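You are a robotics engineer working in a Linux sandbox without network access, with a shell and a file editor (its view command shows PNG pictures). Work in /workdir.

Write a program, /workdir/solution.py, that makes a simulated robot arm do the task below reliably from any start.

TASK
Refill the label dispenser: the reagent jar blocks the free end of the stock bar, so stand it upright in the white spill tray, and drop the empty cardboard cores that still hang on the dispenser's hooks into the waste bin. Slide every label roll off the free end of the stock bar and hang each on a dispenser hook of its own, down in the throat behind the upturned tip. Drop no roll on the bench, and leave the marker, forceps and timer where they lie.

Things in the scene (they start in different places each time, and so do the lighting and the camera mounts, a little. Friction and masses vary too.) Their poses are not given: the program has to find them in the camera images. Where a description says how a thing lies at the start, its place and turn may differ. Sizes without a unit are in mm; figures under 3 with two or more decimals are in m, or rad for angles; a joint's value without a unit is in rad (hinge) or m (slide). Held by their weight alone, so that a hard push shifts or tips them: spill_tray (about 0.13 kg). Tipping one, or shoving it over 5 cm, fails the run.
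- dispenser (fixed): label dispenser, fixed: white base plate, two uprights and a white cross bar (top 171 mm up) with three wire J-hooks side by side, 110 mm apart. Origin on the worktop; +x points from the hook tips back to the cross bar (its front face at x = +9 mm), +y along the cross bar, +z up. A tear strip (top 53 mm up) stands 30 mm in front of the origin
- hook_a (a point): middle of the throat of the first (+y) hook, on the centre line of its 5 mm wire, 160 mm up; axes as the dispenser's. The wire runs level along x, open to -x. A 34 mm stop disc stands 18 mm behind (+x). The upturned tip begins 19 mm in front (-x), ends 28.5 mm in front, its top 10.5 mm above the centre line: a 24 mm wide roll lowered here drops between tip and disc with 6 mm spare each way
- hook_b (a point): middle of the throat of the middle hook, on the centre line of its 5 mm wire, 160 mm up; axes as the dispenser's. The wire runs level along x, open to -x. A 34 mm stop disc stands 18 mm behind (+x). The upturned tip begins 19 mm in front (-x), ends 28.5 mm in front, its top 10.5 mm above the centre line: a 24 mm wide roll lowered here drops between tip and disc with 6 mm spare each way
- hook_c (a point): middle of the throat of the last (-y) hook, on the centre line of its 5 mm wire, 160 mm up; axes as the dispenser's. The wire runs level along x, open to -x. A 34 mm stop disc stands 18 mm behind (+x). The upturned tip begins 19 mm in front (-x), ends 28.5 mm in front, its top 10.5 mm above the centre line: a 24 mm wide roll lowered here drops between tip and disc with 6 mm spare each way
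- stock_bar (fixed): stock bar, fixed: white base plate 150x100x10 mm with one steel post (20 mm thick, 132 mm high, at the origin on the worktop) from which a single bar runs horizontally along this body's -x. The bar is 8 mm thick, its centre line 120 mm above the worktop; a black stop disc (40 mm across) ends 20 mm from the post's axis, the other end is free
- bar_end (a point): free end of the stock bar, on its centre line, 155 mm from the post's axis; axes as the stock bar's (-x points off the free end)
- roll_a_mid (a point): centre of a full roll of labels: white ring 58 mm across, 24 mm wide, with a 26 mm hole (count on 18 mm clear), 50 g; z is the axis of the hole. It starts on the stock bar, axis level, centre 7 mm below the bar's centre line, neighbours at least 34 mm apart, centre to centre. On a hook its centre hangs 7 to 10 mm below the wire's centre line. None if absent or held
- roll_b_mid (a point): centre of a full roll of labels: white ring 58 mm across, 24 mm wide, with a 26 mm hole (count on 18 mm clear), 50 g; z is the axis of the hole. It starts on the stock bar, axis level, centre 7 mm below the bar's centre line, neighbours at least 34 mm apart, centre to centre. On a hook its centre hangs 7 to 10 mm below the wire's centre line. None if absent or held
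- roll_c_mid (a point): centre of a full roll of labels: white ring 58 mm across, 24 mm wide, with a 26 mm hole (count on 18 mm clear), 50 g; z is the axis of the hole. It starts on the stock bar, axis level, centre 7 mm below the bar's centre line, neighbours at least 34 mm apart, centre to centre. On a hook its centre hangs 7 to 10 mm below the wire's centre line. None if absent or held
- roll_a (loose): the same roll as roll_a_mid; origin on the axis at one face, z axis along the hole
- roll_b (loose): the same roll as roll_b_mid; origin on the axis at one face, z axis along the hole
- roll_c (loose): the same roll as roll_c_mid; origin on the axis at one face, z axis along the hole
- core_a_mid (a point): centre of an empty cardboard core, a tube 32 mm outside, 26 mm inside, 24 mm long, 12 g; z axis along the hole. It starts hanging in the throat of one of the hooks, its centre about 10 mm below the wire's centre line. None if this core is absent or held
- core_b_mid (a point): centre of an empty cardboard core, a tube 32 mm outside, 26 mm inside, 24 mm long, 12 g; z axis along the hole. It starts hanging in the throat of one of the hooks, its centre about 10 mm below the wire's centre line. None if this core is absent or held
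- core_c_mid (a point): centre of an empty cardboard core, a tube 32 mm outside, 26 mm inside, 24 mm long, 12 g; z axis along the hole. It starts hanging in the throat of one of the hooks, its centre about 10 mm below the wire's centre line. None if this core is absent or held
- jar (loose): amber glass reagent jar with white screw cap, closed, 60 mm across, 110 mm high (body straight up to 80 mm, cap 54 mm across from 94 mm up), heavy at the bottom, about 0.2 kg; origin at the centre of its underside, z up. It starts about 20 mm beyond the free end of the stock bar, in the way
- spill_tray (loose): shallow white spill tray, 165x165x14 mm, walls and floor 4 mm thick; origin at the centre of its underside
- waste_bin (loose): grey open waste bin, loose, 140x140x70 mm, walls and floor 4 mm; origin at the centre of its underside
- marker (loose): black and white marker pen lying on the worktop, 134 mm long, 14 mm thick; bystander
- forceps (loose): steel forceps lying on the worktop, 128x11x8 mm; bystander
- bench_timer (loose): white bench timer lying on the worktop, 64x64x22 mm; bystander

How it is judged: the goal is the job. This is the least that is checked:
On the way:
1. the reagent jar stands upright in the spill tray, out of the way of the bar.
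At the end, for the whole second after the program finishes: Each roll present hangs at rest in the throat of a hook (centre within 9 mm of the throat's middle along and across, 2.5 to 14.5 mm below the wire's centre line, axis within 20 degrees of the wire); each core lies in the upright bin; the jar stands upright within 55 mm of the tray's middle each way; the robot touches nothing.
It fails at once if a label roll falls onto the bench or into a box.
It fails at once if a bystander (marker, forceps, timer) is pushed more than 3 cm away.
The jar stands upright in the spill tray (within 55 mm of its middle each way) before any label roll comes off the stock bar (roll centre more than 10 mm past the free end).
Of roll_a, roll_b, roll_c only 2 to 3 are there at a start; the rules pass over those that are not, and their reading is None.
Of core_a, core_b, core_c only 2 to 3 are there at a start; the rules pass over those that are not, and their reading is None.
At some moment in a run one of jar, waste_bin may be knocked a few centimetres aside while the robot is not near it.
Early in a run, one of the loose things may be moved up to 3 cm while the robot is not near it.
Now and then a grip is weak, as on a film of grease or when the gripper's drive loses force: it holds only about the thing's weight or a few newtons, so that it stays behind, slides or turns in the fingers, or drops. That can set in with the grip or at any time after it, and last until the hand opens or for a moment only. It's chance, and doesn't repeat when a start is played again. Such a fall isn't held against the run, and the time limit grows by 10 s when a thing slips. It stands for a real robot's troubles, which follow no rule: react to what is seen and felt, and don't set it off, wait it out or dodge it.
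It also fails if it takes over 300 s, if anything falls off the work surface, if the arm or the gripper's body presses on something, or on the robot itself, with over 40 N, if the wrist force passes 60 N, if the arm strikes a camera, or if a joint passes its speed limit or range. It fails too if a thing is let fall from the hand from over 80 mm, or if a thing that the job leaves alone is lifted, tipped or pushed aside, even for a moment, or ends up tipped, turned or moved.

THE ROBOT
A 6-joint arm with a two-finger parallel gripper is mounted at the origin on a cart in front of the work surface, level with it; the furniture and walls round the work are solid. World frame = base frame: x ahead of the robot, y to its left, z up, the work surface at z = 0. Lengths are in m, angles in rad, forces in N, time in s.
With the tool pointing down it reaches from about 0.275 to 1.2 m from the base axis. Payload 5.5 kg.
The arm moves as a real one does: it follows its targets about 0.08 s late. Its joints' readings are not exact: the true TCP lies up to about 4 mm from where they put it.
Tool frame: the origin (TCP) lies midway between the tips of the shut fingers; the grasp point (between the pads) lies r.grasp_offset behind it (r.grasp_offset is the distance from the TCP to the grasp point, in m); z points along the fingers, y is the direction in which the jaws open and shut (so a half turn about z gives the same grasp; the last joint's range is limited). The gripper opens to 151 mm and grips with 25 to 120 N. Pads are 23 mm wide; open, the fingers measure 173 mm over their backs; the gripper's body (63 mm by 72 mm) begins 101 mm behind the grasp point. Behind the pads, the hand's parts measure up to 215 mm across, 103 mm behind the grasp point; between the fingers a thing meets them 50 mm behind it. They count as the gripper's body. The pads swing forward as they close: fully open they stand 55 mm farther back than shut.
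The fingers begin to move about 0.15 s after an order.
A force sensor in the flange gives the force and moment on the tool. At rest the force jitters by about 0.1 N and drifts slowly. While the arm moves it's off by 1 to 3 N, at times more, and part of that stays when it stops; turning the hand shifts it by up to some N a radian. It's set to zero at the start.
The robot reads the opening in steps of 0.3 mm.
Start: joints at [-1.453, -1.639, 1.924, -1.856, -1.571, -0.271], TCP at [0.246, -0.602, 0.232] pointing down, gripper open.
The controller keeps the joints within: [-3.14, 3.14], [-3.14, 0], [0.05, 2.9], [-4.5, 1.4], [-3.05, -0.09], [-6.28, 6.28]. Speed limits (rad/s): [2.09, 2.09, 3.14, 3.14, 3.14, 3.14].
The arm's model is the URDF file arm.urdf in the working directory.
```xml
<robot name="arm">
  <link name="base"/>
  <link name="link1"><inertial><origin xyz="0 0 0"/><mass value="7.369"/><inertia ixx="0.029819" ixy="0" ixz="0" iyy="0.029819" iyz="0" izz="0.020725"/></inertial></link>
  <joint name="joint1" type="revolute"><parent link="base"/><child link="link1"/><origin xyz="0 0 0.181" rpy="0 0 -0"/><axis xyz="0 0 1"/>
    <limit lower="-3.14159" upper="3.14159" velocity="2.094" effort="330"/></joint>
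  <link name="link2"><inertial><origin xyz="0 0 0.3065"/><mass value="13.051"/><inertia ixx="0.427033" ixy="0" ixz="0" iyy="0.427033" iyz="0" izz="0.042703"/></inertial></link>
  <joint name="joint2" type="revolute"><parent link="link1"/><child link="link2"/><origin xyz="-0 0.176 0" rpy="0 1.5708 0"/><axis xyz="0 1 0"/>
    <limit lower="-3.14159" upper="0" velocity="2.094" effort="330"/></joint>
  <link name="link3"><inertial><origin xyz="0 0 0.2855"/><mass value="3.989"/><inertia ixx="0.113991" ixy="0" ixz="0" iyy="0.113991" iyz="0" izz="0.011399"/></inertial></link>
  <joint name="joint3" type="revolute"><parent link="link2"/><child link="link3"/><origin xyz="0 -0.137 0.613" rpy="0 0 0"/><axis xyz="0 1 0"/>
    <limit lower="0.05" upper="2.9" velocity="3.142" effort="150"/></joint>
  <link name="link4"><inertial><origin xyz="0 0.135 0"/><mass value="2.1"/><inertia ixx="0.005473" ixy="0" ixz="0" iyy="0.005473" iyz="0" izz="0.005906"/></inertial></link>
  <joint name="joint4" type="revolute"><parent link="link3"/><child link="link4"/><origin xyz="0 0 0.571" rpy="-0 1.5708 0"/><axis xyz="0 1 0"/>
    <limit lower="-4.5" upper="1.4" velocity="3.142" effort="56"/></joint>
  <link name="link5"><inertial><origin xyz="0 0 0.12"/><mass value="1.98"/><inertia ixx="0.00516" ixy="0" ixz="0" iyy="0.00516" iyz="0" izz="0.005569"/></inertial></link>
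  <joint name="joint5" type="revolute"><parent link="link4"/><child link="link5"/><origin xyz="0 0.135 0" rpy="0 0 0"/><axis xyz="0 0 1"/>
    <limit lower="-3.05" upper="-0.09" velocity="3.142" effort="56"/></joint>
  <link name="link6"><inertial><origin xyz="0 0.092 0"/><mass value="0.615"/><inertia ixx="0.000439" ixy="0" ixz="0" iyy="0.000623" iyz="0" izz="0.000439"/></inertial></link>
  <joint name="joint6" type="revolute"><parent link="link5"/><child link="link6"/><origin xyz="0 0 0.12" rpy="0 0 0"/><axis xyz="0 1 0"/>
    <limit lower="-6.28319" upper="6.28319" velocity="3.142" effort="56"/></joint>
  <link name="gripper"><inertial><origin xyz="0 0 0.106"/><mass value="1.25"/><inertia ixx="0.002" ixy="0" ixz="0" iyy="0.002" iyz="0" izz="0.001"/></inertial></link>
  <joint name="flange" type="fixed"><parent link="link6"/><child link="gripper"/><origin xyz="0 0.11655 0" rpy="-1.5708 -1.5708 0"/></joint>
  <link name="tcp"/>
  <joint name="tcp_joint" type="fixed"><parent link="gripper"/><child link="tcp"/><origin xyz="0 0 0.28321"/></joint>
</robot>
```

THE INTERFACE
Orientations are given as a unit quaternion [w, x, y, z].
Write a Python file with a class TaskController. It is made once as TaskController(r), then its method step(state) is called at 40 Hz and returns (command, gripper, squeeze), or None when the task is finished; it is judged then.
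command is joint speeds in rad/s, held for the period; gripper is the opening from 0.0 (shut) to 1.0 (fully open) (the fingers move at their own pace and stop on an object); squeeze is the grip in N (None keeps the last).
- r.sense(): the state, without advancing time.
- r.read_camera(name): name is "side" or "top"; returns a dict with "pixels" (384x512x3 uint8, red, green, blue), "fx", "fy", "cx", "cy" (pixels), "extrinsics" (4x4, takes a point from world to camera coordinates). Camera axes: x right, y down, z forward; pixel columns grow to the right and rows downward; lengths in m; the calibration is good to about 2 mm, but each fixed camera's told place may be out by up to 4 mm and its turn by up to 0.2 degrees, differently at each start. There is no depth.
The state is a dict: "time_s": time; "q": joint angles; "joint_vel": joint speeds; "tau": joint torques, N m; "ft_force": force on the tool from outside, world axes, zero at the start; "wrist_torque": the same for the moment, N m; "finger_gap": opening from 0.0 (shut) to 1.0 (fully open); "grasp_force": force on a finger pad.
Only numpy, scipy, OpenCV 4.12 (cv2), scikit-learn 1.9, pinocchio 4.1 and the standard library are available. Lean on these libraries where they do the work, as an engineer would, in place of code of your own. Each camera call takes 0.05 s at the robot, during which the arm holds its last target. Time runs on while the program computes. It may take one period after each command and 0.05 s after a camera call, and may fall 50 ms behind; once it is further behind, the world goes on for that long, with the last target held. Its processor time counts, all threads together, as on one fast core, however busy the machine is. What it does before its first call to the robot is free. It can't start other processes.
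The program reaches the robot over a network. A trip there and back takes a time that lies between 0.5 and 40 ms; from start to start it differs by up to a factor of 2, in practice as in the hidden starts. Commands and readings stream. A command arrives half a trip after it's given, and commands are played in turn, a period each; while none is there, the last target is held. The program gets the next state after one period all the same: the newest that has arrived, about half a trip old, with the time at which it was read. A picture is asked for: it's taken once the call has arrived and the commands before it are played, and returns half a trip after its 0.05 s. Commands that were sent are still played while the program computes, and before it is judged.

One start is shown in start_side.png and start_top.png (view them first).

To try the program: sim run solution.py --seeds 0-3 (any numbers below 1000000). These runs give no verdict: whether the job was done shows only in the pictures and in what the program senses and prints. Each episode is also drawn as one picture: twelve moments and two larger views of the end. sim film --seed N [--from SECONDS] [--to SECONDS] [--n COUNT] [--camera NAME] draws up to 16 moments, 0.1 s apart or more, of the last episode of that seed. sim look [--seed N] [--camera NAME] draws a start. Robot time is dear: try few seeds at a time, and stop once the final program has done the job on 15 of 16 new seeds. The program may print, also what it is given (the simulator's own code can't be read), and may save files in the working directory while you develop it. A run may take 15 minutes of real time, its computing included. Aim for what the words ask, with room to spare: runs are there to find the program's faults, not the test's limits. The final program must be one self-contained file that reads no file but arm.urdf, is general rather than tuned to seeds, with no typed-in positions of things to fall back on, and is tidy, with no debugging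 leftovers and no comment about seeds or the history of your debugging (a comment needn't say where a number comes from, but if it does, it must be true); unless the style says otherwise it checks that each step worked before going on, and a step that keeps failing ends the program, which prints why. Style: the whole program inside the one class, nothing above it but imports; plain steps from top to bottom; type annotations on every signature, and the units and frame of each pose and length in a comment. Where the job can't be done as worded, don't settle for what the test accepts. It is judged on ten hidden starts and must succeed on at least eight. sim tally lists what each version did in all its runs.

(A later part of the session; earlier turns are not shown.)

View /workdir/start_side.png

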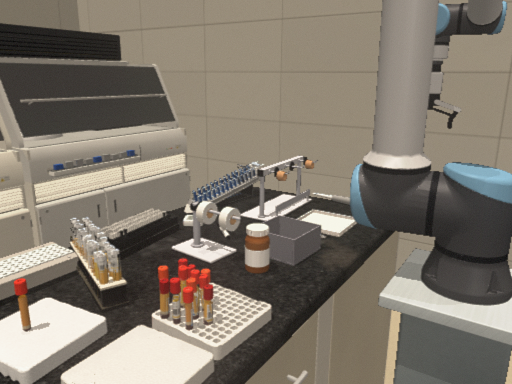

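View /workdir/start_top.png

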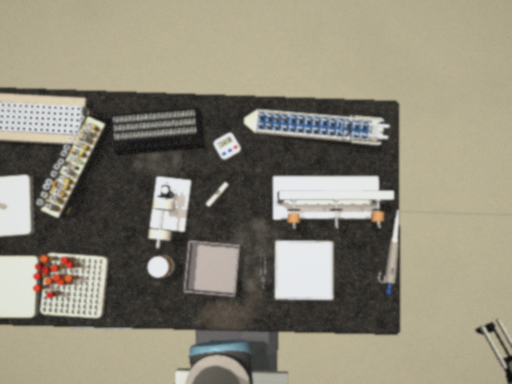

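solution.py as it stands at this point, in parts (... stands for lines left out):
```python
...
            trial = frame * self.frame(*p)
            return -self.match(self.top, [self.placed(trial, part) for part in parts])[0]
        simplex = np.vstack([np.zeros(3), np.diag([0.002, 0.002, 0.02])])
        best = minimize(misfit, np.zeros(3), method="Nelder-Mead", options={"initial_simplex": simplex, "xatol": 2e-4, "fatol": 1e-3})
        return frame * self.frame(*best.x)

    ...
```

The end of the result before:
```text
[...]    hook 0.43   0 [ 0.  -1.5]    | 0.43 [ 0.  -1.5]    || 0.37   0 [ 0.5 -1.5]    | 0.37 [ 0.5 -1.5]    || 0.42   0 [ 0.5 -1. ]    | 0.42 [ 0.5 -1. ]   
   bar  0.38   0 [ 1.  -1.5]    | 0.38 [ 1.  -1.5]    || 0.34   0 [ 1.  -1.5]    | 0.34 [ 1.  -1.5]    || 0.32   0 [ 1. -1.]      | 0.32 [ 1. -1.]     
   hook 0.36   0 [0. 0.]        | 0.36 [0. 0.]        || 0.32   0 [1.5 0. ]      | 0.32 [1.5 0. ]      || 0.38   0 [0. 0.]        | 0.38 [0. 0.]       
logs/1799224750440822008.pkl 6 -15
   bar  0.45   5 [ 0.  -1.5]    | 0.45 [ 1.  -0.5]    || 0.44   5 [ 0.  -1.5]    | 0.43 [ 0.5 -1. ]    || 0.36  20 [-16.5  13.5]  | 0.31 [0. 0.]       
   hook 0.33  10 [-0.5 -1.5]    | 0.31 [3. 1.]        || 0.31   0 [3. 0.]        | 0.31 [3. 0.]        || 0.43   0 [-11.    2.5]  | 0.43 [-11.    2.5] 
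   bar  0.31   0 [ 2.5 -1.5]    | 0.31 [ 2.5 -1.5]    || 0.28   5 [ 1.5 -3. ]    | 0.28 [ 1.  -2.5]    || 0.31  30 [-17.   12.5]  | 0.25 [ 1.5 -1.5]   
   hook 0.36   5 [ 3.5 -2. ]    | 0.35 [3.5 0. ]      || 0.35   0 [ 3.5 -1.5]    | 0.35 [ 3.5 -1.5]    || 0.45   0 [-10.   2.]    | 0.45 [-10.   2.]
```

```bash
cd /workdir; cp solution.py baseline.py; cat > solution.py <<'E'
from collections.abc import Generator, Sequence
from typing import Any

import cv2
import numpy as np
import pinocchio as pin
from scipy.interpolate import CubicSpline
from scipy.optimize import minimize
from scipy.signal import find_peaks


class TaskController:
    """Refills the label dispenser: jar into the tray, cores into the bin, rolls onto the hooks.

    Lengths are in m, angles in rad, forces in N and times in s throughout. The frames are:
      seen   the world frame as the top camera tells it
      arm    the world frame as the joint readings tell it, some mm off the seen one
      own    a thing's own frame; a roll's or a core's is at its centre, x along the hole
      tool   at the TCP, z along the fingers, y the way the jaws open
    The two world frames differ by more than the play in a roll's hole, so the dispenser and
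    the stock bar are first seen and then felt with the fingertips.

    The steps are generators that yield one joint speed command (rad/s) per period.
    """

    class Mishap(Exception):
        """A try went wrong in a way that a fresh look and a new try may mend."""

    Steps = Generator[np.ndarray, None, Any]
    X, Y, Z = np.eye(3)
    PERIOD = 0.025                   # s
    MISHAPS = 5                      # mishaps in one step that end the program

    FULL_GAP = 0.151                 # m, the gripper's opening
    FINGER_LINK = 0.080              # m, radius of the arc on which the pads swing
    PAD_WIDTH = 0.023                # m, along tool x
    TRAVEL_Z = 0.250                 # m, arm: a TCP height that clears everything on the bench

    JAR_WIDTH = 0.060                # m
    JAR_GRIP_Z = 0.075               # m, jar's own: height of the grasp point
    CORE_WIDTH = 0.032               # m, across
    ROLL_WIDTH = 0.058               # m, across

    THROAT_X = -0.037                # m, dispenser's own; measured in the top camera's pictures
    HOOKS_Y = (0.110, 0.0, -0.110)   # m, dispenser's own
    THREAD_Z = 0.164                 # m, dispenser's own: a hole centred here clears wire and tip
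    BAR_END_X = -0.155               # m, stock bar's own
    BAR_Z = 0.120                    # m, stock bar's own: the bar's centre line
    ROLL_SAG = 0.007                 # m, a roll's centre below the bar's centre line

    def __init__(self, r: Any) -> None:
        self.model = pin.buildModelFromUrdf("arm.urdf")
        self.data = self.model.createData()
        self.tcp_id = self.model.getFrameId("tcp")
        self.random = np.random.default_rng(0)
        self.r = r
        self.state = r.sense()
        self.target = np.array(self.state["q"])   # rad, the joint targets sent so far
        self.opening = self.FULL_GAP              # m, the gap that the hand opens to
        self.held_gap: float | None = None        # m, the gap read on the thing in the hand
        self.closed = False
        self.squeeze = 40.0                       # N
        self.mishaps = 0
        start = self.tcp(self.target)             # arm; from here the arm hides nothing
        self.lookout = self.solve(self.above(start), self.target)   # rad, joints
        self.steps = self.run()

    def step(self, state: dict) -> tuple[np.ndarray, float, float] | None:
        self.state = state
        try:
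            speeds = next(self.steps)
        except StopIteration:
            return None
        except (RuntimeError, self.Mishap) as problem:
            self.say(f"giving up: {problem}")
            return None
        return speeds, 0.0 if self.closed else self.opening / self.FULL_GAP, self.squeeze

    def say(self, text: str) -> None:
        print(f"{self.state['time_s']:5.1f} s  {text}")

    # ------------------------------------------------------------------ the job

    def run(self) -> Steps:
        self.find_everything()
        yield from self.feel_dispenser()
        yield from self.put_jar_in_tray()
        yield from self.feel_stock_bar()
        yield from self.bin_cores()
        yield from self.hang_rolls()
        if not self.jar_in_tray():
            yield from self.put_jar_in_tray()
        self.say("done")

    def feel_dispenser(self) -> Steps:
        """Touch the cross bar's front and top and both sides of a hook's tip."""
        felt = self.dispenser.copy()   # arm: the dispenser's pose, bettered touch by touch
        yield from self.fingers(0.0, wait=False)
        # The TCP poses and the expected contacts below are in the dispenser's own frame.
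        front = 0.009 - self.PAD_WIDTH / 2
        yield from self.travel(self.fingertips(felt, front - 0.014, 0.055, 0.155))
        yield from self.move(self.fingertips(felt, front - 0.014, 0.055, 0.155))
        felt = yield from self.feel(felt, self.X, front)
        yield from self.move_by(0.027 * self.Z)
        yield from self.move(self.fingertips(felt, 0.020, 0.055, 0.179))
        felt = yield from self.feel(felt, -self.Z, -0.171)
        yield from self.move_by(0.012 * self.Z)
        yield from self.fingers(0.030, wait=False)
        yield from self.move(self.fingertips(felt, self.THROAT_X - 0.033, 0.0, 0.187))
        yield from self.move(self.fingertips(felt, self.THROAT_X - 0.033, 0.0, 0.152))
        self.dispenser_felt = yield from self.straddle(felt, 0.005)
        self.seen_to_arm = self.dispenser_felt.translation - self.dispenser.translation   # m
        self.say(f"dispenser felt {np.round(self.seen_to_arm * 1000, 1)} mm from where it was seen")

    def feel_stock_bar(self) -> Steps:
        """Touch both sides, the end and the top of the bar."""
        felt = self.moved(self.stock, self.seen_to_arm)   # arm: the stock bar's pose
        yield from self.fingers(0.030, wait=False)
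        # The TCP poses and the expected contacts below are in the stock bar's own frame.
        end = self.BAR_END_X - self.PAD_WIDTH / 2
        yield from self.travel(self.fingertips(felt, self.BAR_END_X, 0.0, 0.105))
        yield from self.move(self.fingertips(felt, self.BAR_END_X, 0.0, 0.105))
        felt = yield from self.straddle(felt, 0.008)
        yield from self.move(self.fingertips(felt, end - 0.010, 0.0, 0.105))
        yield from self.fingers(0.0)
        felt = yield from self.feel(felt, self.X, end)
        yield from self.move_by(0.026 * self.Z)
        yield from self.move(self.fingertips(felt, self.BAR_END_X, 0.0, 0.131))
        self.stock_felt = yield from self.feel(felt, -self.Z, -(self.BAR_Z + 0.004))
        offset = self.stock_felt.translation - self.stock.translation   # m
        self.say(f"stock bar felt {np.round(offset * 1000, 1)} mm from where it was seen")

    def put_jar_in_tray(self) -> Steps:
        self.mishaps = 0
        yield from self.look()
        while not self.jar_in_tray():
            try:
                yield from self.pick_jar()
                yield from self.place_jar()
            except self.Mishap as mishap:
                yield from self.let_go(mishap)
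            else:
                self.mishaps += 1
            yield from self.look()
            if self.mishaps > self.MISHAPS:
                raise RuntimeError("the jar does not stay in the tray")
        self.say("the jar stands in the tray")

    def pick_jar(self) -> Steps:
        jar = self.moved(self.jar, self.seen_to_arm)   # arm
        hold = self.moved(self.hold(self.JAR_WIDTH), self.JAR_GRIP_Z * self.Z)   # jar's own
        turns = [self.yaw(self.stock) + turn for turn in np.radians(np.arange(-80, 91, 10))]
        grasps = [self.frame(*jar.translation, turn) * hold for turn in turns]   # arm
        costs = [0.01 * abs(turn - self.yaw(self.stock)) for turn in turns]      # m of clearance
        grasp = grasps[self.roomiest(grasps, costs, 0.095, self.obstacles(with_jar=False))]
        before = self.jar_in_side_view()   # px
        yield from self.fingers(0.095, wait=False)
        yield from self.travel(grasp)
        yield from self.move(self.moved(grasp, 0.060 * self.Z))
        yield from self.take_pictures_at_rest()
        if np.linalg.norm(self.jar_in_side_view() - before) > 2.0:
            raise self.Mishap("the jar has moved since the last look")
        if (yield from self.creep(-0.060 * self.Z, 0.02)) is not None:
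            raise self.Mishap("a finger met something beside the jar")
        yield from self.grip(self.JAR_WIDTH, 60.0)
        yield from self.lift(0.010)

    def place_jar(self) -> Steps:
        start = self.tcp(self.target)   # arm
        tray = self.frame(*(self.tray.translation + self.seen_to_arm), self.yaw(self.dispenser))
        goal = tray * self.moved(self.hold(self.JAR_WIDTH), (self.JAR_GRIP_Z + 0.004) * self.Z)   # arm
        path = np.linspace(self.jar.translation, self.tray.translation, 30)   # seen
        over_bin = np.linalg.norm(path - self.bin.translation, axis=1).min() < 0.15
        height = 0.110 if over_bin else 0.050   # m, of the jar's underside on the way
        clear_of_bar = -0.015 * self.stock.rotation[:, 0]   # m, arm
        try:
            yield from self.move(self.moved(start, (height - 0.010) * self.Z + clear_of_bar))
            yield from self.move(self.moved(goal, height * self.Z), 0.2)
            yield from self.move(self.moved(goal, 0.050 * self.Z))
            if (yield from self.creep(-0.058 * self.Z, 0.018, 0.0)) is None:
                self.say("the jar was not felt to meet the tray")
        finally:
            below_hand = self.tcp(self.state["q"]).translation - self.seen_to_arm   # seen
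            self.jar = self.frame(*below_hand[:2], 0.0, 0.0)
        yield from self.fingers(0.090)

    def bin_cores(self) -> Steps:
        self.mishaps, dropped = 0, 0
        yield from self.look()
        while True:
            hooks = [y for y in self.HOOKS_Y if self.core_on_hook(y)]   # m, dispenser's own
            stray = self.find_stray_core()                              # seen
            if not hooks and stray is None:
                break
            if dropped >= len(self.HOOKS_Y) + self.MISHAPS:
                raise RuntimeError("the cores do not stay in the bin")
            try:
                if hooks:
                    yield from self.unhook_core(hooks[0])
                else:
                    turns = np.radians(np.arange(-180, 180, 15))
                    poses = [self.frame(*stray, turn) for turn in turns]   # seen
                    yield from self.pick_up(poses, (0, 20, 40), self.CORE_WIDTH, 0.058, 30.0)
                yield from self.drop_core(-0.030 if dropped % 2 else 0.005)
                dropped += 1
            except self.Mishap as mishap:
                yield from self.let_go(mishap)
            yield from self.look()
        if self.cores_in_bin() < self.core_count / 2:
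            raise RuntimeError("a core is missing: it is neither on a hook nor in sight")
        self.say(f"{self.core_count} cores lie in the bin")

    def unhook_core(self, hook_y: float) -> Steps:
        """Take the core off the hook at hook_y (dispenser's own)."""
        core_z = 0.1495   # m, dispenser's own: the centre of a hanging core
        core = self.dispenser_felt * self.frame(self.THROAT_X - 0.002, hook_y, core_z, 0.0)   # arm
        grasp = core * self.hold(self.CORE_WIDTH)   # arm
        yield from self.fingers(0.052, wait=False)
        yield from self.travel(grasp)
        yield from self.move(grasp)
        yield from self.grip(self.CORE_WIDTH, 30.0)
        yield from self.lift(self.THREAD_Z - core_z)
        if (yield from self.creep(-0.048 * core.rotation[:, 0], 0.018)) is not None:
            yield from self.move(self.moved(grasp, (self.THREAD_Z - core_z) * self.Z))
            raise self.Mishap("the core caught on the hook's tip")
        yield from self.move_by(-0.015 * core.rotation[:, 0])

    def drop_core(self, spot_x: float) -> Steps:
        """Lower the core into the bin at spot_x (bin's own) and let it go there."""
        while True:
            spot = self.moved(self.bin, self.seen_to_arm) * self.frame(spot_x, 0.0, 0.060, 0.0)   # arm
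            release = spot * self.hold(self.CORE_WIDTH)   # arm
            if self.tcp(self.target).translation[2] > self.THREAD_Z:
                yield from self.travel(release)
            yield from self.move(self.moved(release, (self.THREAD_Z - 0.060) * self.Z), 0.25)
            yield from self.move(self.moved(release, 0.036 * self.Z))
            if (yield from self.creep(-0.036 * self.Z, 0.02)) is None:
                break
            self.note(self.Mishap("the hand met something on the way into the bin"))
            yield from self.look()
        yield from self.fingers(0.046)

    def hang_rolls(self) -> Steps:
        self.mishaps = 0
        filled: list[float] = []   # m, dispenser's own: y of the hooks that carry a roll
        astray = False             # a roll is off the bar and on no hook
        before = self.top          # the last picture with no roll astray
        while astray or (roll_x := self.outermost_roll()) is not None:
            free = [y for y in self.HOOKS_Y if y not in filled]
            if not free:
                raise RuntimeError("there is no hook left for another roll")
            hook_y = free[-1] if astray else free[0]   # a leaning hand has most room at the last hook
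            try:
                if astray:
                    hold = yield from self.pick_up_roll(before, hook_y)
                else:
                    before = self.top
                    hold = yield from self.grip_roll(roll_x)
                    astray = True
                    yield from self.slide_roll_off()
                hold = yield from self.show_roll(hold, hook_y)
                yield from self.thread_roll(hold, hook_y)
            except self.Mishap as mishap:
                yield from self.let_go(mishap)
            yield from self.look()
            if astray and self.roll_on_hook(hook_y):
                self.say(f"a roll hangs on hook {'abc'[self.HOOKS_Y.index(hook_y)]}")
                filled.append(hook_y)
                astray = False
            elif astray:
                self.note(self.Mishap("the roll is not on its hook"))
                now_x = self.outermost_roll()   # m, stock bar's own
                astray = now_x is None or now_x > roll_x + 0.015
        if len(filled) < 2:
            raise RuntimeError("fewer than two rolls were found")

    def grip_roll(self, roll_x: float) -> Steps:
        """Bring the roll at roll_x (stock bar's own) to the bar's end; returns the hold."""
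        hold = self.hold(self.ROLL_WIDTH)   # roll's own
        grasp = self.stock_felt * self.frame(roll_x, 0.0, self.BAR_Z - self.ROLL_SAG, 0.0) * hold   # arm
        yield from self.fingers(0.080, wait=False)
        yield from self.travel(grasp)
        yield from self.move(grasp)
        yield from self.grip(self.ROLL_WIDTH, 40.0)
        yield from self.lift(self.ROLL_SAG)
        last = self.frame(max(min(roll_x, -0.130), -0.140), 0.0, self.BAR_Z, 0.0)   # stock bar's own
        yield from self.move(self.stock_felt * last * hold, 0.06)
        yield from self.take_pictures_at_rest()
        slip = self.roll_slip(self.stock * last, self.stock_slide, (0,)).translation   # roll's own
        if not self.firm() or abs(slip[0]) > 0.007 or slip[2] < -0.005:
            yield from self.creep(-self.ROLL_SAG * self.Z, 0.012, 0.0)
            raise self.Mishap("the roll is loose in the fingers")
        return hold

    def slide_roll_off(self) -> Steps:
        yield from self.move_by(-0.052 * self.stock.rotation[:, 0], 0.08)
        yield from self.move_by((self.THREAD_Z - self.BAR_Z) * self.Z)

    def pick_up_roll(self, before: dict, hook_y: float) -> Steps:
        """Pick up a fallen roll so that it can go on the hook at hook_y; returns the hold."""
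        roll = self.find_stray_roll(before)   # seen
        if abs(roll.rotation[2, 0]) > 0.5:
            self.say("a roll lies flat; picking it up")
            turns, leans = np.radians(np.arange(-180, 180, 15)), (35, 45, 55, 65)
        else:
            self.say("a roll stands on its rim; picking it up")
            turns, leans = (0.0, np.pi), (0, 15, 30, 45)
        poses = [pin.SE3(pin.exp3(turn * self.Z) @ roll.rotation, roll.translation) for turn in turns]
        stations = (self.viewpoint(hook_y), self.at_hook(hook_y, -0.050))   # arm
        leans = [lean for lean in leans
                 if all(self.reachable(s * self.hold(self.ROLL_WIDTH, np.radians(lean))) for s in stations)]
        return (yield from self.pick_up(poses, leans, self.ROLL_WIDTH, 0.084, 50.0))

    def show_roll(self, hold: pin.SE3, hook_y: float) -> Steps:
        """Show the roll to the side camera; returns the hold (roll's own) as it is now."""
        roll = self.viewpoint(hook_y)   # arm
        if self.tcp(self.target).translation[2] > self.THREAD_Z:
            yield from self.travel(roll * hold)
        yield from self.move(roll * hold, 0.25)
        yield from self.take_pictures_at_rest()
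        slip = self.roll_slip(self.moved(roll, -self.seen_to_arm), self.dispenser_slide, range(-40, 41, 5))
        if np.abs(slip.translation).max() < 0.0035 and np.linalg.norm(pin.log3(slip.rotation)) < 0.2:
            return hold
        self.say(f"the roll sits {np.round(slip.translation * 1000, 1)} mm off in the fingers")
        return slip.actInv(hold)

    def thread_roll(self, hold: pin.SE3, hook_y: float) -> Steps:
        """Pass the roll over the tip up to the stop disc, back off, and lower it onto the wire."""
        along = self.dispenser_felt.rotation[:, 0]
        # mm, dispenser's own: the (y, z) offsets to try if the tip misses the hole
        for dy, dz in ((0, 0), (0, 3), (0, -3), (4, 0), (-4, 0), (4, 4), (-4, 4), (4, -4), (-4, -4),
                       (0, 7), (0, -7), (8, 0), (-8, 0), (8, 5), (-8, 5), (8, -5), (-8, -5)):
            start = self.at_hook(hook_y + dy / 1000, -0.050, dz / 1000) * hold   # arm
            yield from self.move(start)
            touch = yield from self.creep(0.064 * along, 0.013, 0.0055)   # arm
            if touch is None:
                yield from self.move_by(-0.0055 * along)
                break
            if (touch - start.translation) @ along > 0.044:
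                break
            self.say("the roll met the hook's tip")
            yield from self.move(start)
        else:
            raise RuntimeError("the roll does not go over the hook's tip")
        yield from self.creep(-0.017 * self.Z, 0.010, 0.001)
        yield from self.fingers(0.080)
        yield from self.move_by(-0.060 * self.tcp(self.target).rotation[:, 2])

    def at_hook(self, y: float, dx: float, dz: float = 0.0) -> pin.SE3:
        """The pose (arm) of a roll in line with a hook, dx and dz off its threading place."""
        return self.dispenser_felt * self.frame(self.THROAT_X + dx, y, self.THREAD_Z + dz, 0.0)

    def viewpoint(self, hook_y: float) -> pin.SE3:
        """A roll's pose (arm) in front of a hook, its face half turned to the side camera."""
        place = self.at_hook(hook_y, -0.080).translation
        sight = place - self.eye(self.side)
        return self.frame(*place, np.arctan2(sight[1], sight[0]) + np.pi / 4)

    def note(self, mishap: Exception) -> None:
        self.say(str(mishap))
        self.mishaps += 1
        if self.mishaps > self.MISHAPS:
            raise RuntimeError(f"too many mishaps in one step, the last being: {mishap}")

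    def let_go(self, mishap: Exception) -> Steps:
        """After a mishap, which leaves the hand empty or its load supported: open and back out."""
        yield from self.fingers(self.opening)
        self.note(mishap)
        yield from self.move_by(-0.040 * self.tcp(self.target).rotation[:, 2])

    # ------------------------------------------------------------------ gripping and feeling

    def hold(self, width: float, lean: float = 0.0) -> pin.SE3:
        """The tool's pose (own) with the pads on a thing's origin, the hand leaning towards -x."""
        rotation = pin.rpy.rpyToMatrix(np.pi, -lean, 0.0)
        return pin.SE3(rotation, (self.r.grasp_offset + self.pad_retreat(width)) * rotation[:, 2])

    def pad_retreat(self, gap: float) -> float:
        """How far the pads stand back along tool z at this gap."""
        return self.FINGER_LINK - np.sqrt(self.FINGER_LINK ** 2 - gap ** 2 / 4)

    def fingertips(self, fixture: pin.SE3, x: float, y: float, z: float) -> pin.SE3:
        """The tool's pose (arm) pointing down at a place in a fixture's own frame."""
        return fixture * pin.SE3(pin.rpy.rpyToMatrix(np.pi, 0.0, 0.0), np.array([x, y, z]))

    def gap(self) -> float:
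        return self.state["finger_gap"] * self.FULL_GAP

    def firm(self) -> bool:
        return self.state["grasp_force"] > self.squeeze / 2

    def fingers(self, opening: float, wait: bool = True) -> Steps:
        self.opening, self.closed, self.held_gap = opening, False, None
        if wait:
            yield from self.wait_for_fingers()

    def wait_for_fingers(self) -> Steps:
        yield from self.pause(0.3)
        for _ in range(20):
            before = self.gap()
            yield from self.pause(0.1)
            if abs(self.gap() - before) < 0.0005:
                break

    def grip(self, width: float, squeeze: float) -> Steps:
        self.squeeze, self.closed = squeeze, True
        yield from self.wait_for_fingers()
        if abs(self.gap() - width) > 0.011 or not self.firm():
            raise self.Mishap(f"a poor grip: {self.gap() * 1000:.0f} mm, {self.state['grasp_force']:.0f} N")
        self.held_gap = self.gap()

    def lift(self, height: float) -> Steps:
        """Lift the load off its support, and set it back if the grip turns out weak."""
        yield from self.move_by(height * self.Z, 0.03)
        yield from self.pause(0.1)
        if not self.firm():
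            yield from self.creep(-height * self.Z, 0.018, 0.0)
            raise self.Mishap(f"the grip weakened to {self.state['grasp_force']:.0f} N")

    def touch(self, direction: np.ndarray) -> Steps:
        """Feel along a direction (arm); returns the TCP's place (arm) at the contact."""
        place = yield from self.creep(0.032 * direction, 0.009)
        if place is None:
            raise RuntimeError("a fixture was not felt where it was seen")
        return place

    def feel(self, fixture: pin.SE3, direction: np.ndarray, expected: float) -> Steps:
        """Shift a fixture's pose (arm) to put the contact at `expected` along `direction` (own)."""
        place = yield from self.touch(fixture.rotation @ direction)
        error = fixture.actInv(place) @ direction - expected   # m
        return self.moved(fixture, error * fixture.rotation @ direction)

    def straddle(self, fixture: pin.SE3, thickness: float) -> Steps:
        """Centre a fixture's pose (arm) on its rod between the open fingers."""
        across = fixture.rotation[:, 1]
        left = yield from self.touch(across)
        yield from self.move_by(-0.012 * across)
        right = yield from self.touch(-across)
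        if abs((left - right) @ across - (self.gap() - thickness)) > 0.004:
            raise RuntimeError("the thing between the fingers is not as thick as it should be")
        return self.moved(fixture, fixture.actInv((left + right) / 2)[1] * across)

    # ------------------------------------------------------------------ fallen things

    def pick_up(self, poses: list[pin.SE3], leans: Sequence[float], width: float, opening: float,
                squeeze: float) -> Steps:
        """Pick up a fallen thing; returns the hold (own).

        `poses` (seen) all describe the thing equally well; `leans` are in degrees.
        """
        floor = self.floor_under(poses[0].translation)   # m, seen
        pad = self.grid((-0.5, 0.5), 0, 0) * self.PAD_WIDTH - self.pad_retreat(width) * self.Z   # tool
        prints = self.grid((-0.01, 0, 0.01), np.outer((-1, 1), (opening / 2 - 0.003, opening / 2 + 0.01)), -0.01)
        holds, grasps, costs = [], [], []
        for pose in poses:
            for lean in leans:
                grasp = pose * self.hold(width, np.radians(lean))   # seen
                lowest = self.placed(grasp, pad)[:, 2].min()        # m, seen
                grasp = self.moved(grasp, max(0.0, floor + 0.004 - lowest) * self.Z)
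                tensor = self.sample(self.top["tensor"], 2 * self.project(self.top, self.placed(grasp, prints))[None])
                clutter = np.sqrt((tensor[..., 0] + tensor[..., 2]).max())   # edges under the fingertips
                tilt = np.arccos(np.clip(-grasp.rotation[2, 2], -1, 1))
                holds.append(pose.actInv(grasp))
                grasps.append(self.moved(grasp, self.seen_to_arm))
                costs.append(0.0002 * clutter + 0.006 * tilt + 0.002 * self.random.random())   # m of clearance
        best = self.roomiest(grasps, costs, opening, self.obstacles(with_jar=True))
        approach = 0.060 * grasps[best].rotation[:, 2]   # m, arm
        yield from self.fingers(opening, wait=False)
        yield from self.travel(self.moved(grasps[best], -approach))
        yield from self.move(self.moved(grasps[best], -approach), 0.15)
        if (yield from self.creep(approach, 0.02)) is not None:
            raise self.Mishap("a finger met something beside the fallen thing")
        yield from self.grip(width, squeeze)
        yield from self.lift(0.008)
        yield from self.move_by(-approach, 0.1)
        yield from self.move(self.above(self.tcp(self.target)), 0.15)
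        return holds[best]

    def floor_under(self, point: np.ndarray) -> float:
        """The height (seen) of whatever a thing at this point (seen) rests on."""
        for pose, box, height in ((self.tray, self.TRAY, 0.004), (self.bin, self.BIN, 0.004),
                                  (self.stock, self.STOCK_PLATE, 0.010), (self.dispenser, self.DISPENSER_PLATE, 0.008)):
            if all(low < at < high for at, (low, high) in zip(pose.actInv(point)[:2], box)):
                return height
        return 0.0

    def obstacles(self, with_jar: bool) -> list[tuple[pin.SE3, np.ndarray]]:
        """Boxes to keep the hand out of: each a pose (arm) and its x, y and z ranges (own)."""
        boxes = [(self.dispenser, ((-0.068, 0.031), (-0.150, 0.150), (0.120, 0.185))),   # hooks and their loads
                 (self.dispenser, ((0.009, 0.031), (-0.150, 0.150), (0.0, 0.171))),      # uprights
                 (self.dispenser, ((-0.032, -0.028), (-0.150, 0.150), (0.0, 0.053))),    # tear strip
                 (self.stock, ((self.BAR_END_X, 0.0), (-0.004, 0.004), (0.116, 0.124))),  # bar
                 (self.stock, ((-0.135, 0.0), (-0.029, 0.029), (0.084, 0.142))),         # rolls
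                 (self.stock, ((-0.012, 0.012), (-0.012, 0.012), (0.0, 0.132)))]         # post
        for pose, (span, _, height) in ((self.tray, self.TRAY), (self.bin, self.BIN)):
            for wall in ((span[0], span[0] + 0.004), (span[1] - 0.004, span[1])):
                boxes += [(pose, (wall, span, height)), (pose, (span, wall, height))]
        if with_jar:
            boxes.append((self.jar, ((-0.03, 0.03), (-0.03, 0.03), (0.0, 0.110))))
        return [(self.moved(pose, self.seen_to_arm), np.array(box)) for pose, box in boxes]

    def roomiest(self, grasps: list[pin.SE3], costs: list[float], opening: float,
                 obstacles: list[tuple[pin.SE3, np.ndarray]]) -> int:
        """The index of the reachable grasp (arm) with the most clearance, less its cost."""
        tip, half = -self.pad_retreat(opening), opening / 2   # m, tool
        hand = np.vstack([   # tool: points on the fingers, their links, the body and the wrist
            self.grid((-0.0115, 0, 0.0115), np.outer((-1, 1), (half, half + 0.011)), tip - np.arange(0, 0.05, 0.008)),
            self.grid((-0.022, 0, 0.022), np.linspace(-1, 1, 9) * (half + 0.028), tip - np.arange(0.05, 0.11, 0.012)),
            self.grid((-0.036, 0, 0.036), np.linspace(-0.045, 0.045, 5), -np.arange(0.12, 0.28, 0.02)),
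            self.grid((-0.06, 0, 0.06), (-0.06, 0, 0.06), -np.arange(0.28, 0.47, 0.045))])
        rooms = []   # m
        for grasp in grasps:
            back = -0.060 * grasp.rotation[:, 2]   # m, arm
            way_in = np.array([0 * back, back / 2] + [back + rise * self.Z for rise in (0, 0.04, 0.08, 0.12)])
            points = (self.placed(grasp, hand) + way_in[:, None]).reshape(-1, 3)   # arm
            room = 0.015
            for pose, box in obstacles:
                outside = np.abs(self.placed(pose.inverse(), points) - box.mean(1)) - np.ptp(box, axis=1) / 2
                room = min(room, np.linalg.norm(np.maximum(outside, 0), axis=1).min())
            rooms.append(room)
        for i in np.argsort(np.array(costs) - rooms):
            stations = (grasps[i], self.moved(grasps[i], -0.060 * grasps[i].rotation[:, 2]))
            if rooms[i] > 0.003 and all(self.reachable(pose) for pose in (*stations, self.above(stations[1]))):
                return int(i)
        raise RuntimeError("the hand has no room to grip the thing where it lies")

    def reachable(self, pose: pin.SE3) -> bool:
        """Whether the tool can take this pose (arm) with the wrist clear of the upper arm."""
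        try:
            q = self.solve(pose, self.lookout)
        except RuntimeError:
            return False
        flange = self.tcp(q).act(-0.25 * self.Z)   # arm
        shoulder, elbow = self.data.oMi[2].translation, self.data.oMi[2].act(0.613 * self.Z)   # arm
        body = np.vstack([np.linspace(shoulder, elbow, 15), np.linspace(0 * self.Z, 0.25 * self.Z, 6)])
        wrist = np.array([self.data.oMi[joint].translation for joint in (4, 5, 6)] + [flange])
        return np.linalg.norm(body[:, None] - wrist, axis=2).min() > 0.16 and -2.7 < q[4] < -0.45

    # ------------------------------------------------------------------ moving

    def tcp(self, q: np.ndarray) -> pin.SE3:
        """The tool's pose (arm) at these joint angles."""
        pin.framesForwardKinematics(self.model, self.data, np.asarray(q))
        return self.data.oMf[self.tcp_id].copy()

    def solve(self, goal: pin.SE3, guess: np.ndarray) -> np.ndarray:
        """The joint angles near a guess that put the tool at a goal (arm)."""
        q = guess.copy()
        for _ in range(100):
            here = self.tcp(q)
            error = np.r_[here.actInv(goal.translation), pin.log3(here.rotation.T @ goal.rotation)]   # tool
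            if np.abs(error).max() < 1e-6:
                if np.all(q > self.model.lowerPositionLimit + 0.05) and np.all(q < self.model.upperPositionLimit - 0.05):
                    return q
                break
            jacobian = pin.computeFrameJacobian(self.model, self.data, q, self.tcp_id)
            change = np.linalg.solve(jacobian.T @ jacobian + 1e-6 * np.eye(6), jacobian.T @ error)
            q += change / max(1.0, np.abs(change).max() / 0.2)
        raise RuntimeError(f"the arm cannot reach {np.round(goal.translation, 3)}")

    def command(self, q: np.ndarray) -> Steps:
        """Send the next joint target, and watch the load in the hand."""
        speeds, self.target = (q - self.target) / self.PERIOD, q
        yield speeds
        if self.held_gap is not None and self.gap() < self.held_gap - 0.012:
            self.held_gap = None
            for share in np.linspace(1, 0, 10):
                yield from self.command(self.target + share * speeds * self.PERIOD)
            raise self.Mishap("the load slipped out of the fingers")

    def pause(self, seconds: float) -> Steps:
        for _ in range(round(seconds / self.PERIOD)):
            yield from self.command(self.target)

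    def follow(self, path: np.ndarray, seconds: float) -> Steps:
        """Run smoothly through evenly spaced joint angles, slower if the joints need it."""
        rates = np.abs(np.diff(path, axis=0)) * (len(path) - 1) / self.model.velocityLimit   # s
        t = np.linspace(0, 1, int(max(seconds, 2.6 * rates.max()) / self.PERIOD) + 2)[1:]
        for q in CubicSpline(np.linspace(0, 1, len(path)), path)(t ** 3 * (10 - 15 * t + 6 * t * t)):
            yield from self.command(q)

    def move(self, goal: pin.SE3, speed: float = 0.3) -> Steps:
        """Move the tool in a straight line to a goal (arm), at a mean speed (m/s) at most."""
        start = self.tcp(self.target)
        line, turn = goal.translation - start.translation, pin.log3(start.rotation.T @ goal.rotation)
        length, angle = np.linalg.norm(line), np.linalg.norm(turn)
        if length < 1e-4 and angle < 1e-3:
            return
        path = [self.target]
        for share in np.linspace(0, 1, 13)[1:]:
            pose = pin.SE3(start.rotation @ pin.exp3(share * turn), start.translation + share * line)
            path.append(self.solve(pose, path[-1]))
        yield from self.follow(np.array(path), max(0.3, length / speed, 2.2 * np.sqrt(length), 1.6 * np.sqrt(angle)))

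    def move_by(self, line: np.ndarray, speed: float = 0.3) -> Steps:
        """Move the tool by a vector (arm)."""
        yield from self.move(self.moved(self.tcp(self.target), line), speed)

    def creep(self, line: np.ndarray, speed: float, back: float = 0.004) -> Steps:
        """Move slowly (m/s) by a vector (arm); at a contact back off and return the TCP's place (arm)."""
        yield from self.pause(0.25)
        start, zero = self.tcp(self.target), self.state["ft_force"]
        length = np.linalg.norm(line)
        periods = int(length / speed / self.PERIOD) + 1
        for share in np.minimum(np.arange(1, periods + 6) / periods, 1.0):
            yield from self.command(self.solve(self.moved(start, share * line), self.target))
            force = np.linalg.norm(self.state["ft_force"] - zero)
            if force > (4.0 if self.state["grasp_force"] > 0.5 else 7.0):
                contact = pin.SE3(start.rotation, self.tcp(self.state["q"]).translation)   # arm
                yield from self.command(self.solve(contact, self.target))
                yield from self.move_by(-back * line / length)
                return contact.translation
        return None

    def swing(self, goal: np.ndarray) -> Steps:
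        """Rise, point the tool down, and swing to the joint angles given."""
        yield from self.move(self.above(self.tcp(self.target)))
        yield from self.move(self.upright(self.tcp(self.target)))
        pace = 1.2 if self.held_gap is None else 2.0   # s for one rad
        yield from self.follow(np.array([self.target, goal]), pace * np.sqrt(np.abs(goal - self.target).max()))

    def travel(self, goal: pin.SE3) -> Steps:
        """Go to the travel height above a goal (arm)."""
        yield from self.swing(self.solve(self.upright(self.above(goal)), self.lookout))
        yield from self.move(self.above(goal))

    def look(self) -> Steps:
        """Clear the cameras' view and find the loose things anew."""
        yield from self.swing(self.lookout)
        yield from self.take_pictures_at_rest()
        fixed = [self.dispenser, self.stock]
        self.tray = self.find_box("spill tray", self.TRAY, fixed)
        self.bin = self.find_box("waste bin", self.BIN_RIM, fixed + [self.tray])
        self.find_jar()

    # ------------------------------------------------------------------ geometry

    def frame(self, x: float, y: float, z: float, yaw: float) -> pin.SE3:
        return pin.SE3(pin.exp3(yaw * self.Z), np.array([x, y, z], dtype=float))

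    def yaw(self, pose: pin.SE3) -> float:
        return float(np.arctan2(pose.rotation[1, 0], pose.rotation[0, 0]))

    def moved(self, pose: pin.SE3, by: np.ndarray) -> pin.SE3:
        return pin.SE3(pose.rotation, pose.translation + by)

    def above(self, tool: pin.SE3) -> pin.SE3:
        return self.moved(tool, (self.TRAVEL_Z - tool.translation[2]) * self.Z)

    def upright(self, tool: pin.SE3) -> pin.SE3:
        """The same tool pose turned about its jaws' axis to point straight down."""
        yaw = np.arctan2(tool.rotation[0, 1], -tool.rotation[1, 1])
        return pin.SE3(pin.rpy.rpyToMatrix(np.pi, 0.0, yaw), tool.translation)

    def placed(self, pose: pin.SE3, points: np.ndarray) -> np.ndarray:
        return points @ pose.rotation.T + pose.translation

    def grid(self, xs: Any, ys: Any, zs: Any) -> np.ndarray:
        return np.stack(np.meshgrid(xs, ys, zs, indexing="ij"), -1).reshape(-1, 3).astype(float)

    def rings(self, radius: float, *xs: float) -> np.ndarray:
        """Points on circles about the x axis."""
        a = np.linspace(0, 2 * np.pi, 32, endpoint=False)
        return np.vstack([np.c_[np.full_like(a, x), radius * np.cos(a), radius * np.sin(a)] for x in xs])

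    def roll_shape(self, camera: dict, roll: pin.SE3) -> list[np.ndarray]:
        """The body, and the rim and hole of the face turned to the camera, of a roll (seen)."""
        face = np.copysign(0.012, roll.actInv(self.eye(camera))[0])   # m, roll's own
        parts = (self.rings(0.029, -0.012, 0.012), self.rings(0.029, face), self.rings(0.013, face))
        return [self.placed(roll, part) for part in parts]

    def jar_shape(self, jar: pin.SE3) -> list[np.ndarray]:
        """The cap's top, the cap and the body of an upright jar (seen)."""
        parts = (self.rings(0.027, 0.110), self.rings(0.027, 0.094, 0.110), self.rings(0.030, 0.0, 0.080))
        return [self.placed(jar, part[:, ::-1]) for part in parts]

    # ------------------------------------------------------------------ finding things

    # m, each in its own frame: x, y and z ranges. The dispenser's sizes and the stock plate's
    # place under the post were measured in the top camera's pictures.
    DISPENSER_PLATE = ((-0.029, 0.096), (-0.155, 0.155), (0.0, 0.008))
    CROSS_BAR = ((0.009, 0.031), (-0.150, 0.150), (0.149, 0.171))
    STOCK_PLATE = ((-0.100, 0.050), (-0.050, 0.050), (0.0, 0.010))
    TRAY = ((-0.0825, 0.0825), (-0.0825, 0.0825), (0.0, 0.014))
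    BIN = ((-0.070, 0.070), (-0.070, 0.070), (0.0, 0.070))
    BIN_RIM = ((-0.070, 0.070), (-0.070, 0.070), (0.070, 0.070))

    def find_everything(self) -> None:
        """Find the poses (seen) of all things, and line the side camera up with the top one."""
        self.take_pictures()
        self.first_top = self.top
        self.dispenser = self.find_box("dispenser", self.DISPENSER_PLATE, [])
        self.tray = self.find_box("spill tray", self.TRAY, [self.dispenser])
        self.bin = self.find_box("waste bin", self.BIN_RIM, [self.dispenser, self.tray])
        self.stock = self.find_box("stock bar", self.STOCK_PLATE, [self.dispenser, self.tray, self.bin])
        post = self.rings(0.010, 0.02, 0.11)[:, ::-1]   # stock bar's own
        # px: how far the side camera shows things near each fixture from where they should be
        self.dispenser_slide = self.side_slide([self.placed(self.dispenser, self.grid(*box))
                                                for box in (self.DISPENSER_PLATE, self.CROSS_BAR)], 7.0)
        self.stock_slide = self.side_slide([self.placed(self.stock, part)
                                            for part in (self.grid(*self.STOCK_PLATE), post)], 7.0)
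        self.jar = self.stock * self.frame(self.BAR_END_X - 0.050, 0.0, 0.0, 0.0)   # where to search first
        self.find_jar()
        self.core_count = sum(self.core_on_hook(y) for y in self.HOOKS_Y)

    def find_box(self, name: str, box: tuple, others: list[pin.SE3]) -> pin.SE3:
        """The pose (seen) of the box, brighter than the bench, whose four top edges show best."""
        cell = 0.003   # m, of the plan view
        middle, size = np.mean(box, axis=1), np.ptp(box, axis=1)   # m, own
        nu, nv = np.rint(size[:2] / 2 / cell).astype(int)
        span = np.arange(-0.5, 0.5, cell)   # m, from the point under the camera
        plane = self.grid(span, span, box[2][1]).reshape(len(span), len(span), 3)
        best_score, best = 0.0, pin.SE3.Identity()
        for yaw in np.radians(np.arange(-45, 45, 3)):
            points = self.placed(self.frame(*self.eye(self.top)[:2], 0.0, yaw), plane)   # seen
            view = self.sample(self.top["log"], self.project(self.top, points))
            gu, gv = cv2.Sobel(view, -1, 0, 1), cv2.Sobel(view, -1, 1, 0)
            strength = cv2.magnitude(gu, gv) + 0.4
            gu, gv = cv2.blur(gu / strength, (2 * nv - 3, 1)), cv2.blur(gv / strength, (1, 2 * nu - 3))
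            sides = [np.roll(gu, nu, 0), -np.roll(gu, -nu, 0), np.roll(gv, nv, 1), -np.roll(gv, -nv, 1)]
            score = np.prod(np.maximum(sides, 0), axis=0) ** 0.25
            for other in others:
                score[np.hypot(*(points[..., i] - other.translation[i] for i in (0, 1))) < 0.09] = 0
            peak = np.unravel_index(score.argmax(), score.shape)
            if score[peak] > best_score:
                best_score = score[peak]
                best = self.frame(*points[peak][:2], 0.0, yaw) * self.frame(*-middle[:2], 0.0, 0.0)
        if best_score < 0.35:
            raise RuntimeError(f"the {name} is not in sight")

        def misfit(nudge: np.ndarray) -> float:
            pose = best * self.frame(nudge[0], nudge[1], 0.0, nudge[2])
            return -self.match(self.top, [self.placed(pose, self.grid(*box))], np.zeros((1, 2)))[0]

        simplex = np.vstack([np.zeros(3), np.diag([0.002, 0.002, 0.02])])   # m, m, rad; own
        x, y, yaw = minimize(misfit, simplex[0], method="Nelder-Mead",
                             options={"initial_simplex": simplex, "xatol": 2e-4, "fatol": 1e-3}).x
        return best * self.frame(x, y, 0.0, yaw)

    def find_jar(self) -> None:
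        """Find the upright jar (seen) near where it was last."""
        for reach, pitch in ((0.075, 0.003), (0.008, 0.001)):   # m
            span = np.arange(-reach, reach + 1e-6, pitch)
            offsets = self.grid(span, span, 0)   # m, seen
            middle = self.jar.translation + 0.08 * self.Z
            scores = [self.match_at(camera, self.jar_shape(self.jar), middle, offsets, slide)
                      for camera, slide in ((self.top, np.zeros(2)), (self.side, self.stock_slide))]
            score = scores[0] + 0.5 * scores[1]
            self.jar = self.moved(self.jar, offsets[score.argmax()])
        cap = self.placed(self.jar, self.rings(0.018, 0.110)[:, ::-1])   # seen
        if score.max() < 0.2 or np.mean(self.brown_at(cap) > 0.3) > 0.25:
            raise RuntimeError("no upright jar is in sight")

    def jar_in_tray(self) -> bool:
        return bool(np.abs(self.tray.actInv(self.jar.translation)[:2]).max() < 0.053)

    def jar_in_side_view(self) -> np.ndarray:
        """How far (px) the side camera shows the jar from where it was last found."""
        return self.side_slide(self.jar_shape(self.jar), 16.0)

    def core_on_hook(self, hook_y: float) -> bool:
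        span = np.linspace(-0.008, 0.008, 5)   # m
        patch = self.placed(self.dispenser, self.grid(self.THROAT_X + span, hook_y + span, 0.160))   # seen
        return bool(np.median(self.brown_at(patch)) > 0.25)

    def cardboard(self, camera: dict) -> np.ndarray:
        """The mask of the pixels as brown as a core and too bright for a stain."""
        return ((camera["brown"] > 0.3) & (camera["pixels"][..., 0] > 80)).astype(np.uint8)

    def cores_in_bin(self) -> float:
        """The cardboard seen in the bin, counted in cores."""
        span = np.arange(-0.066, 0.066, 0.002)   # m, bin's own
        pixels = self.project(self.top, self.placed(self.bin, self.grid(span, span, 0.02)))
        return self.sample(self.top["brown"] > 0.25, pixels[None]).sum() * 0.002 ** 2 / (0.032 * 0.024)

    def find_stray_core(self) -> np.ndarray | None:
        """The centre (seen) of a core that is neither on a hook nor in the bin."""
        known = cv2.dilate((self.first_top["brown"] > 0.2).astype(np.uint8), np.ones((3, 3)))
        for part in (self.placed(self.bin, self.grid(*self.BIN)), np.vstack(self.jar_shape(self.jar))):
            cv2.fillConvexPoly(known, cv2.convexHull(np.rint(self.project(self.top, part)).astype(np.int32)), 1)
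        _, _, stats, centres = cv2.connectedComponentsWithStats(self.cardboard(self.top) & (1 - known))
        areas = stats[1:, cv2.CC_STAT_AREA]   # px
        if not len(areas) or areas.max() < 30:
            return None
        centre = self.on_plane(centres[1 + areas.argmax()], 0.022)
        return np.array([*centre[:2], self.floor_under(centre) + 0.014])

    def roll_fit(self, roll: pin.SE3, offsets: np.ndarray, slide: np.ndarray) -> tuple[np.ndarray, np.ndarray]:
        """How well a roll at each offset (seen) from a pose (seen) matches the top and side pictures."""
        return (self.match_at(self.top, self.roll_shape(self.top, roll), roll.translation, offsets, np.zeros(2)),
                self.match_at(self.side, self.roll_shape(self.side, roll), roll.translation, offsets, slide))

    def outermost_roll(self) -> float | None:
        """The x (stock bar's own) of the roll nearest the free end."""
        xs = np.arange(self.BAR_END_X, -0.024, 0.0005)
        scores = []
        for x in xs:
            roll = self.stock * self.frame(x, 0.0, self.BAR_Z - self.ROLL_SAG, 0.0)   # seen
            top, side = self.roll_fit(roll, self.grid(0, 0, (0, -0.001, -0.002)), self.stock_slide)
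            scores.append(np.sqrt(top[0]) * side.max())
        peaks, _ = find_peaks(scores, height=0.11, distance=56)
        return float(xs[peaks[0]]) if len(peaks) else None

    def roll_on_hook(self, hook_y: float) -> bool:
        roll = self.dispenser * self.frame(self.THROAT_X, hook_y, 0.1515, 0.0)   # seen
        offsets = self.grid(np.arange(-0.008, 0.0081, 0.001), (-0.002, 0, 0.002), (-0.002, 0, 0.002))   # own
        top, side = self.roll_fit(roll, offsets @ roll.rotation.T, self.dispenser_slide)
        return bool((top + side).max() > 0.4)

    def roll_slip(self, roll: pin.SE3, slide: np.ndarray, pitches: Sequence[float]) -> pin.SE3:
        """The held roll's pose in the frame of the pose (seen) it should have; pitches in degrees."""
        offsets = self.grid(np.arange(-0.018, 0.0181, 0.001), 0, np.arange(-0.022, 0.0151, 0.001))   # own
        best_score, best = -np.inf, pin.SE3.Identity()
        for pitch in np.radians(pitches):
            turn = pin.exp3(pitch * self.Y)
            face = self.roll_shape(self.side, roll * pin.SE3(turn, np.zeros(3)))[1:]
            scores = self.match_at(self.side, face, roll.translation, offsets @ roll.rotation.T, slide)
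            scores = scores - 0.08 * abs(pitch) - 2.0 * np.linalg.norm(offsets, axis=1)   # no slip is likeliest
            if scores.max() > best_score:
                best_score, best = scores.max(), pin.SE3(turn, offsets[scores.argmax()])
        return self.moved(best, 0.001 * self.Z)   # the fit reads about this much low

    def find_stray_roll(self, before: dict) -> pin.SE3:
        """The pose (seen) of a fallen roll, sought where the top picture has changed."""
        change = cv2.GaussianBlur(cv2.absdiff(self.top["pixels"], before["pixels"]).max(axis=2), (0, 0), 1.5)
        _, _, stats, centres = cv2.connectedComponentsWithStats((change > 16).astype(np.uint8))
        span = np.arange(-0.024, 0.0241, 0.002)   # m
        offsets = self.grid(span, span, 0)        # seen
        slide = (self.stock_slide + self.dispenser_slide) / 2
        best_score, best = 0.3, None
        for blob in 1 + np.argsort(-stats[1:, cv2.CC_STAT_AREA])[:6]:
            place = self.on_plane(centres[blob], 0.025)   # seen
            if stats[blob, cv2.CC_STAT_AREA] < 30 or np.linalg.norm((place - self.jar.translation)[:2]) < 0.04:
                continue
            floor = self.floor_under(place)
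            poses = [pin.SE3(pin.exp3(np.pi / 2 * self.Y), np.array([*place[:2], floor + 0.012]))]
            poses += [self.frame(*place[:2], floor + 0.029, yaw) for yaw in np.radians(np.arange(-90, 90, 7.5))]
            for pose in poses:
                top, side = self.roll_fit(pose, offsets, slide)
                score = top + 0.5 * side
                if score.max() > best_score:
                    best_score, best = score.max(), self.moved(pose, offsets[score.argmax()])
        if best is None:
            raise RuntimeError("a roll is missing: it is neither on its hook nor in sight")
        return best

    # ------------------------------------------------------------------ pictures

    def take_pictures_at_rest(self) -> Steps:
        yield from self.pause(0.15)
        self.take_pictures()

    def take_pictures(self) -> None:
        self.top, self.side = (self.prepared(self.r.read_camera(name)) for name in ("top", "side"))

    def prepared(self, camera: dict) -> dict:
        """Add to a picture its log brightness, brownness, and colour edge tensor at double size."""
        rgb = camera["pixels"].astype(np.float32)
        mean = np.full((1, 3), 1 / 3)
        fine = cv2.GaussianBlur(cv2.resize(rgb, None, fx=2, fy=2, interpolation=cv2.INTER_CUBIC), (0, 0), 1.0)
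        gx, gy = cv2.Sobel(fine, -1, 1, 0, scale=0.25), cv2.Sobel(fine, -1, 0, 1, scale=0.25)
        return {**camera,
                "log": np.log(cv2.transform(rgb, mean) + 10),
                "brown": (rgb[..., 0] - rgb[..., 2]) / (rgb[..., 0] + 20),
                "tensor": cv2.merge([cv2.transform(product, mean) for product in (gx * gx, gx * gy, gy * gy)])}

    def eye(self, camera: dict) -> np.ndarray:
        """The camera's place (seen)."""
        return np.linalg.inv(camera["extrinsics"])[:3, 3]

    def project(self, camera: dict, points: np.ndarray) -> np.ndarray:
        """The pixels (column, row) of points (seen)."""
        local = points @ camera["extrinsics"][:3, :3].T + camera["extrinsics"][:3, 3]
        return local[..., :2] / local[..., 2:] * [camera["fx"], camera["fy"]] + [camera["cx"], camera["cy"]]

    def on_plane(self, pixel: np.ndarray, height: float) -> np.ndarray:
        """The point (seen) at this height that the top camera shows in a pixel."""
        top, eye = self.top, self.eye(self.top)
        ray = np.r_[(pixel - [top["cx"], top["cy"]]) / [top["fx"], top["fy"]], 1.0] @ top["extrinsics"][:3, :3]
        return eye + ray * (height - eye[2]) / ray[2]

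    def sample(self, image: np.ndarray, pixels: np.ndarray) -> np.ndarray:
        return cv2.remap(np.asarray(image, np.float32), pixels.astype(np.float32), None, cv2.INTER_LINEAR,
                         borderMode=cv2.BORDER_REPLICATE)

    def brown_at(self, points: np.ndarray) -> np.ndarray:
        """The top picture's brownness at points (seen)."""
        return self.sample(self.top["brown"], self.project(self.top, points)[None])[0]

    def outline(self, camera: dict, parts: list[np.ndarray]) -> tuple[np.ndarray, np.ndarray]:
        """Evenly spaced pixels on the outlines of convex parts (points, seen), and their normals."""
        pixels, normals = [], []
        for part in parts:
            hull = cv2.convexHull(self.project(camera, part).astype(np.float32))[:, 0].astype(float)
            sides = np.roll(hull, -1, 0) - hull
            lengths = np.linalg.norm(sides, axis=1)
            ends = np.cumsum(lengths)
            at = np.arange(0.5, ends[-1])
            side = np.searchsorted(ends, at)
            along = sides[side] / lengths[side, None]
            pixels.append(hull[side] + along * (at - ends[side] + lengths[side])[:, None])
            normals.append(along[:, ::-1] * [1, -1])
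        return np.vstack(pixels), np.vstack(normals)

    def match(self, camera: dict, parts: list[np.ndarray], slides: np.ndarray) -> np.ndarray:
        """For each slide (px), how well (0 to 1) the picture's edges follow the parts' outlines."""
        pixels, normals = self.outline(camera, parts)
        xx, xy, yy = np.moveaxis(self.sample(camera["tensor"], 2 * (pixels + slides[:, None]) + 0.5), -1, 0)
        nx, ny = normals.T.astype(np.float32)
        across = np.maximum(xx * nx * nx + 2 * xy * nx * ny + yy * ny * ny, 0)
        across, along = np.sqrt(across), np.sqrt(np.maximum(xx + yy - across, 0))
        return (np.maximum(across - along, 0) / (across + 20)).mean(axis=1)

    def match_at(self, camera: dict, parts: list[np.ndarray], middle: np.ndarray, offsets: np.ndarray,
                 slide: np.ndarray) -> np.ndarray:
        """The match for each small offset (seen) of parts around a middle (seen)."""
        return self.match(camera, parts, self.project(camera, middle + offsets) - self.project(camera, middle) + slide)

    def side_slide(self, parts: list[np.ndarray], reach: float) -> np.ndarray:
        """The slide (px, up to `reach`) that best lays the parts (seen) on the side picture."""
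        span = np.linspace(-reach, reach, 57)
        slides = self.grid(span, span, 0)[:, :2]
        return slides[self.match(self.side, parts, slides).argmax()]
E
cat > o4.py <<'E'
from lg import *
import re,solution,inspect
src=inspect.getsource(solution)
src=src.replace('        if best_score < 0.35:','        self.Q[name]=best_score\n        if best_score < 0.35:')
src=src.replace('        if score.max() < 0.2 or','        self.Q["jar"]=(score.max(),scores[0][score.argmax()],np.mean(self.brown_at(cap) > 0.3))\n        if score.max() < 0.2 or')
src=src.replace('        peaks, _ = find_peaks(scores,','        p,_=find_peaks(scores,height=.03,distance=56);self.Q["rolls"]=[(round(xs[k]*1e3),round(float(scores[k]),2)) for k in p]\n        peaks, _ = find_peaks(scores,')
src=src.replace('        return bool((top + side).max()','        k=(top+side).argmax();self.Q["hook"].append((round(float(top[k]),2),round(float(side[k]),2),round(offsets[k][0]*1e3)))\n        return bool((top + side).max()')
src=src.replace('        if not len(areas) or','        self.Q["stray"]=areas.max() if len(areas) else 0\n        if not len(areas) or')
ns={};exec(src,ns);T2=ns['TaskController']
def replay(f):
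    tr,pics,said,keep=load(f); print(f)
    c=T2(R({n:[cam] for t,n,cam,q,w in pics[:2]}));c.Q={};c.find_everything();print(c.Q)
    for a,b in zip(pics[2::2],pics[3::2]):
        if abs(a[3][0]+1.45)>.05: continue
        c.top,c.side=c.prepared(a[2]),c.prepared(b[2]); c.Q={'hook':[]}
        c.tray=c.find_box('t',c.TRAY,[c.dispenser,c.stock]);c.bin=c.find_box('b',c.BIN_RIM,[c.dispenser,c.stock,c.tray])
        if a[0]>22 and not c.jar_in_tray(): c.jar=c.tray.copy()
        try: c.find_jar()
        except RuntimeError as e: print(e)
        c.outermost_roll();c.find_stray_core();[c.roll_on_hook(y) for y in c.HOOKS_Y];Q=c.Q
        print('%3d t%.2f b%.2f'%(a[0],Q['t'],Q['b']),'jar',np.round(Q['jar'],2),(c.tray.actInv(c.jar.translation)[:2]*1e3).round(),'cores %.1f'%c.cores_in_bin(),Q['stray'],Q['rolls'],Q['hook'])
if __name__=='__main__':
  for f in sys.argv[1:]: replay(f)
E
python o4.py logs/*
```

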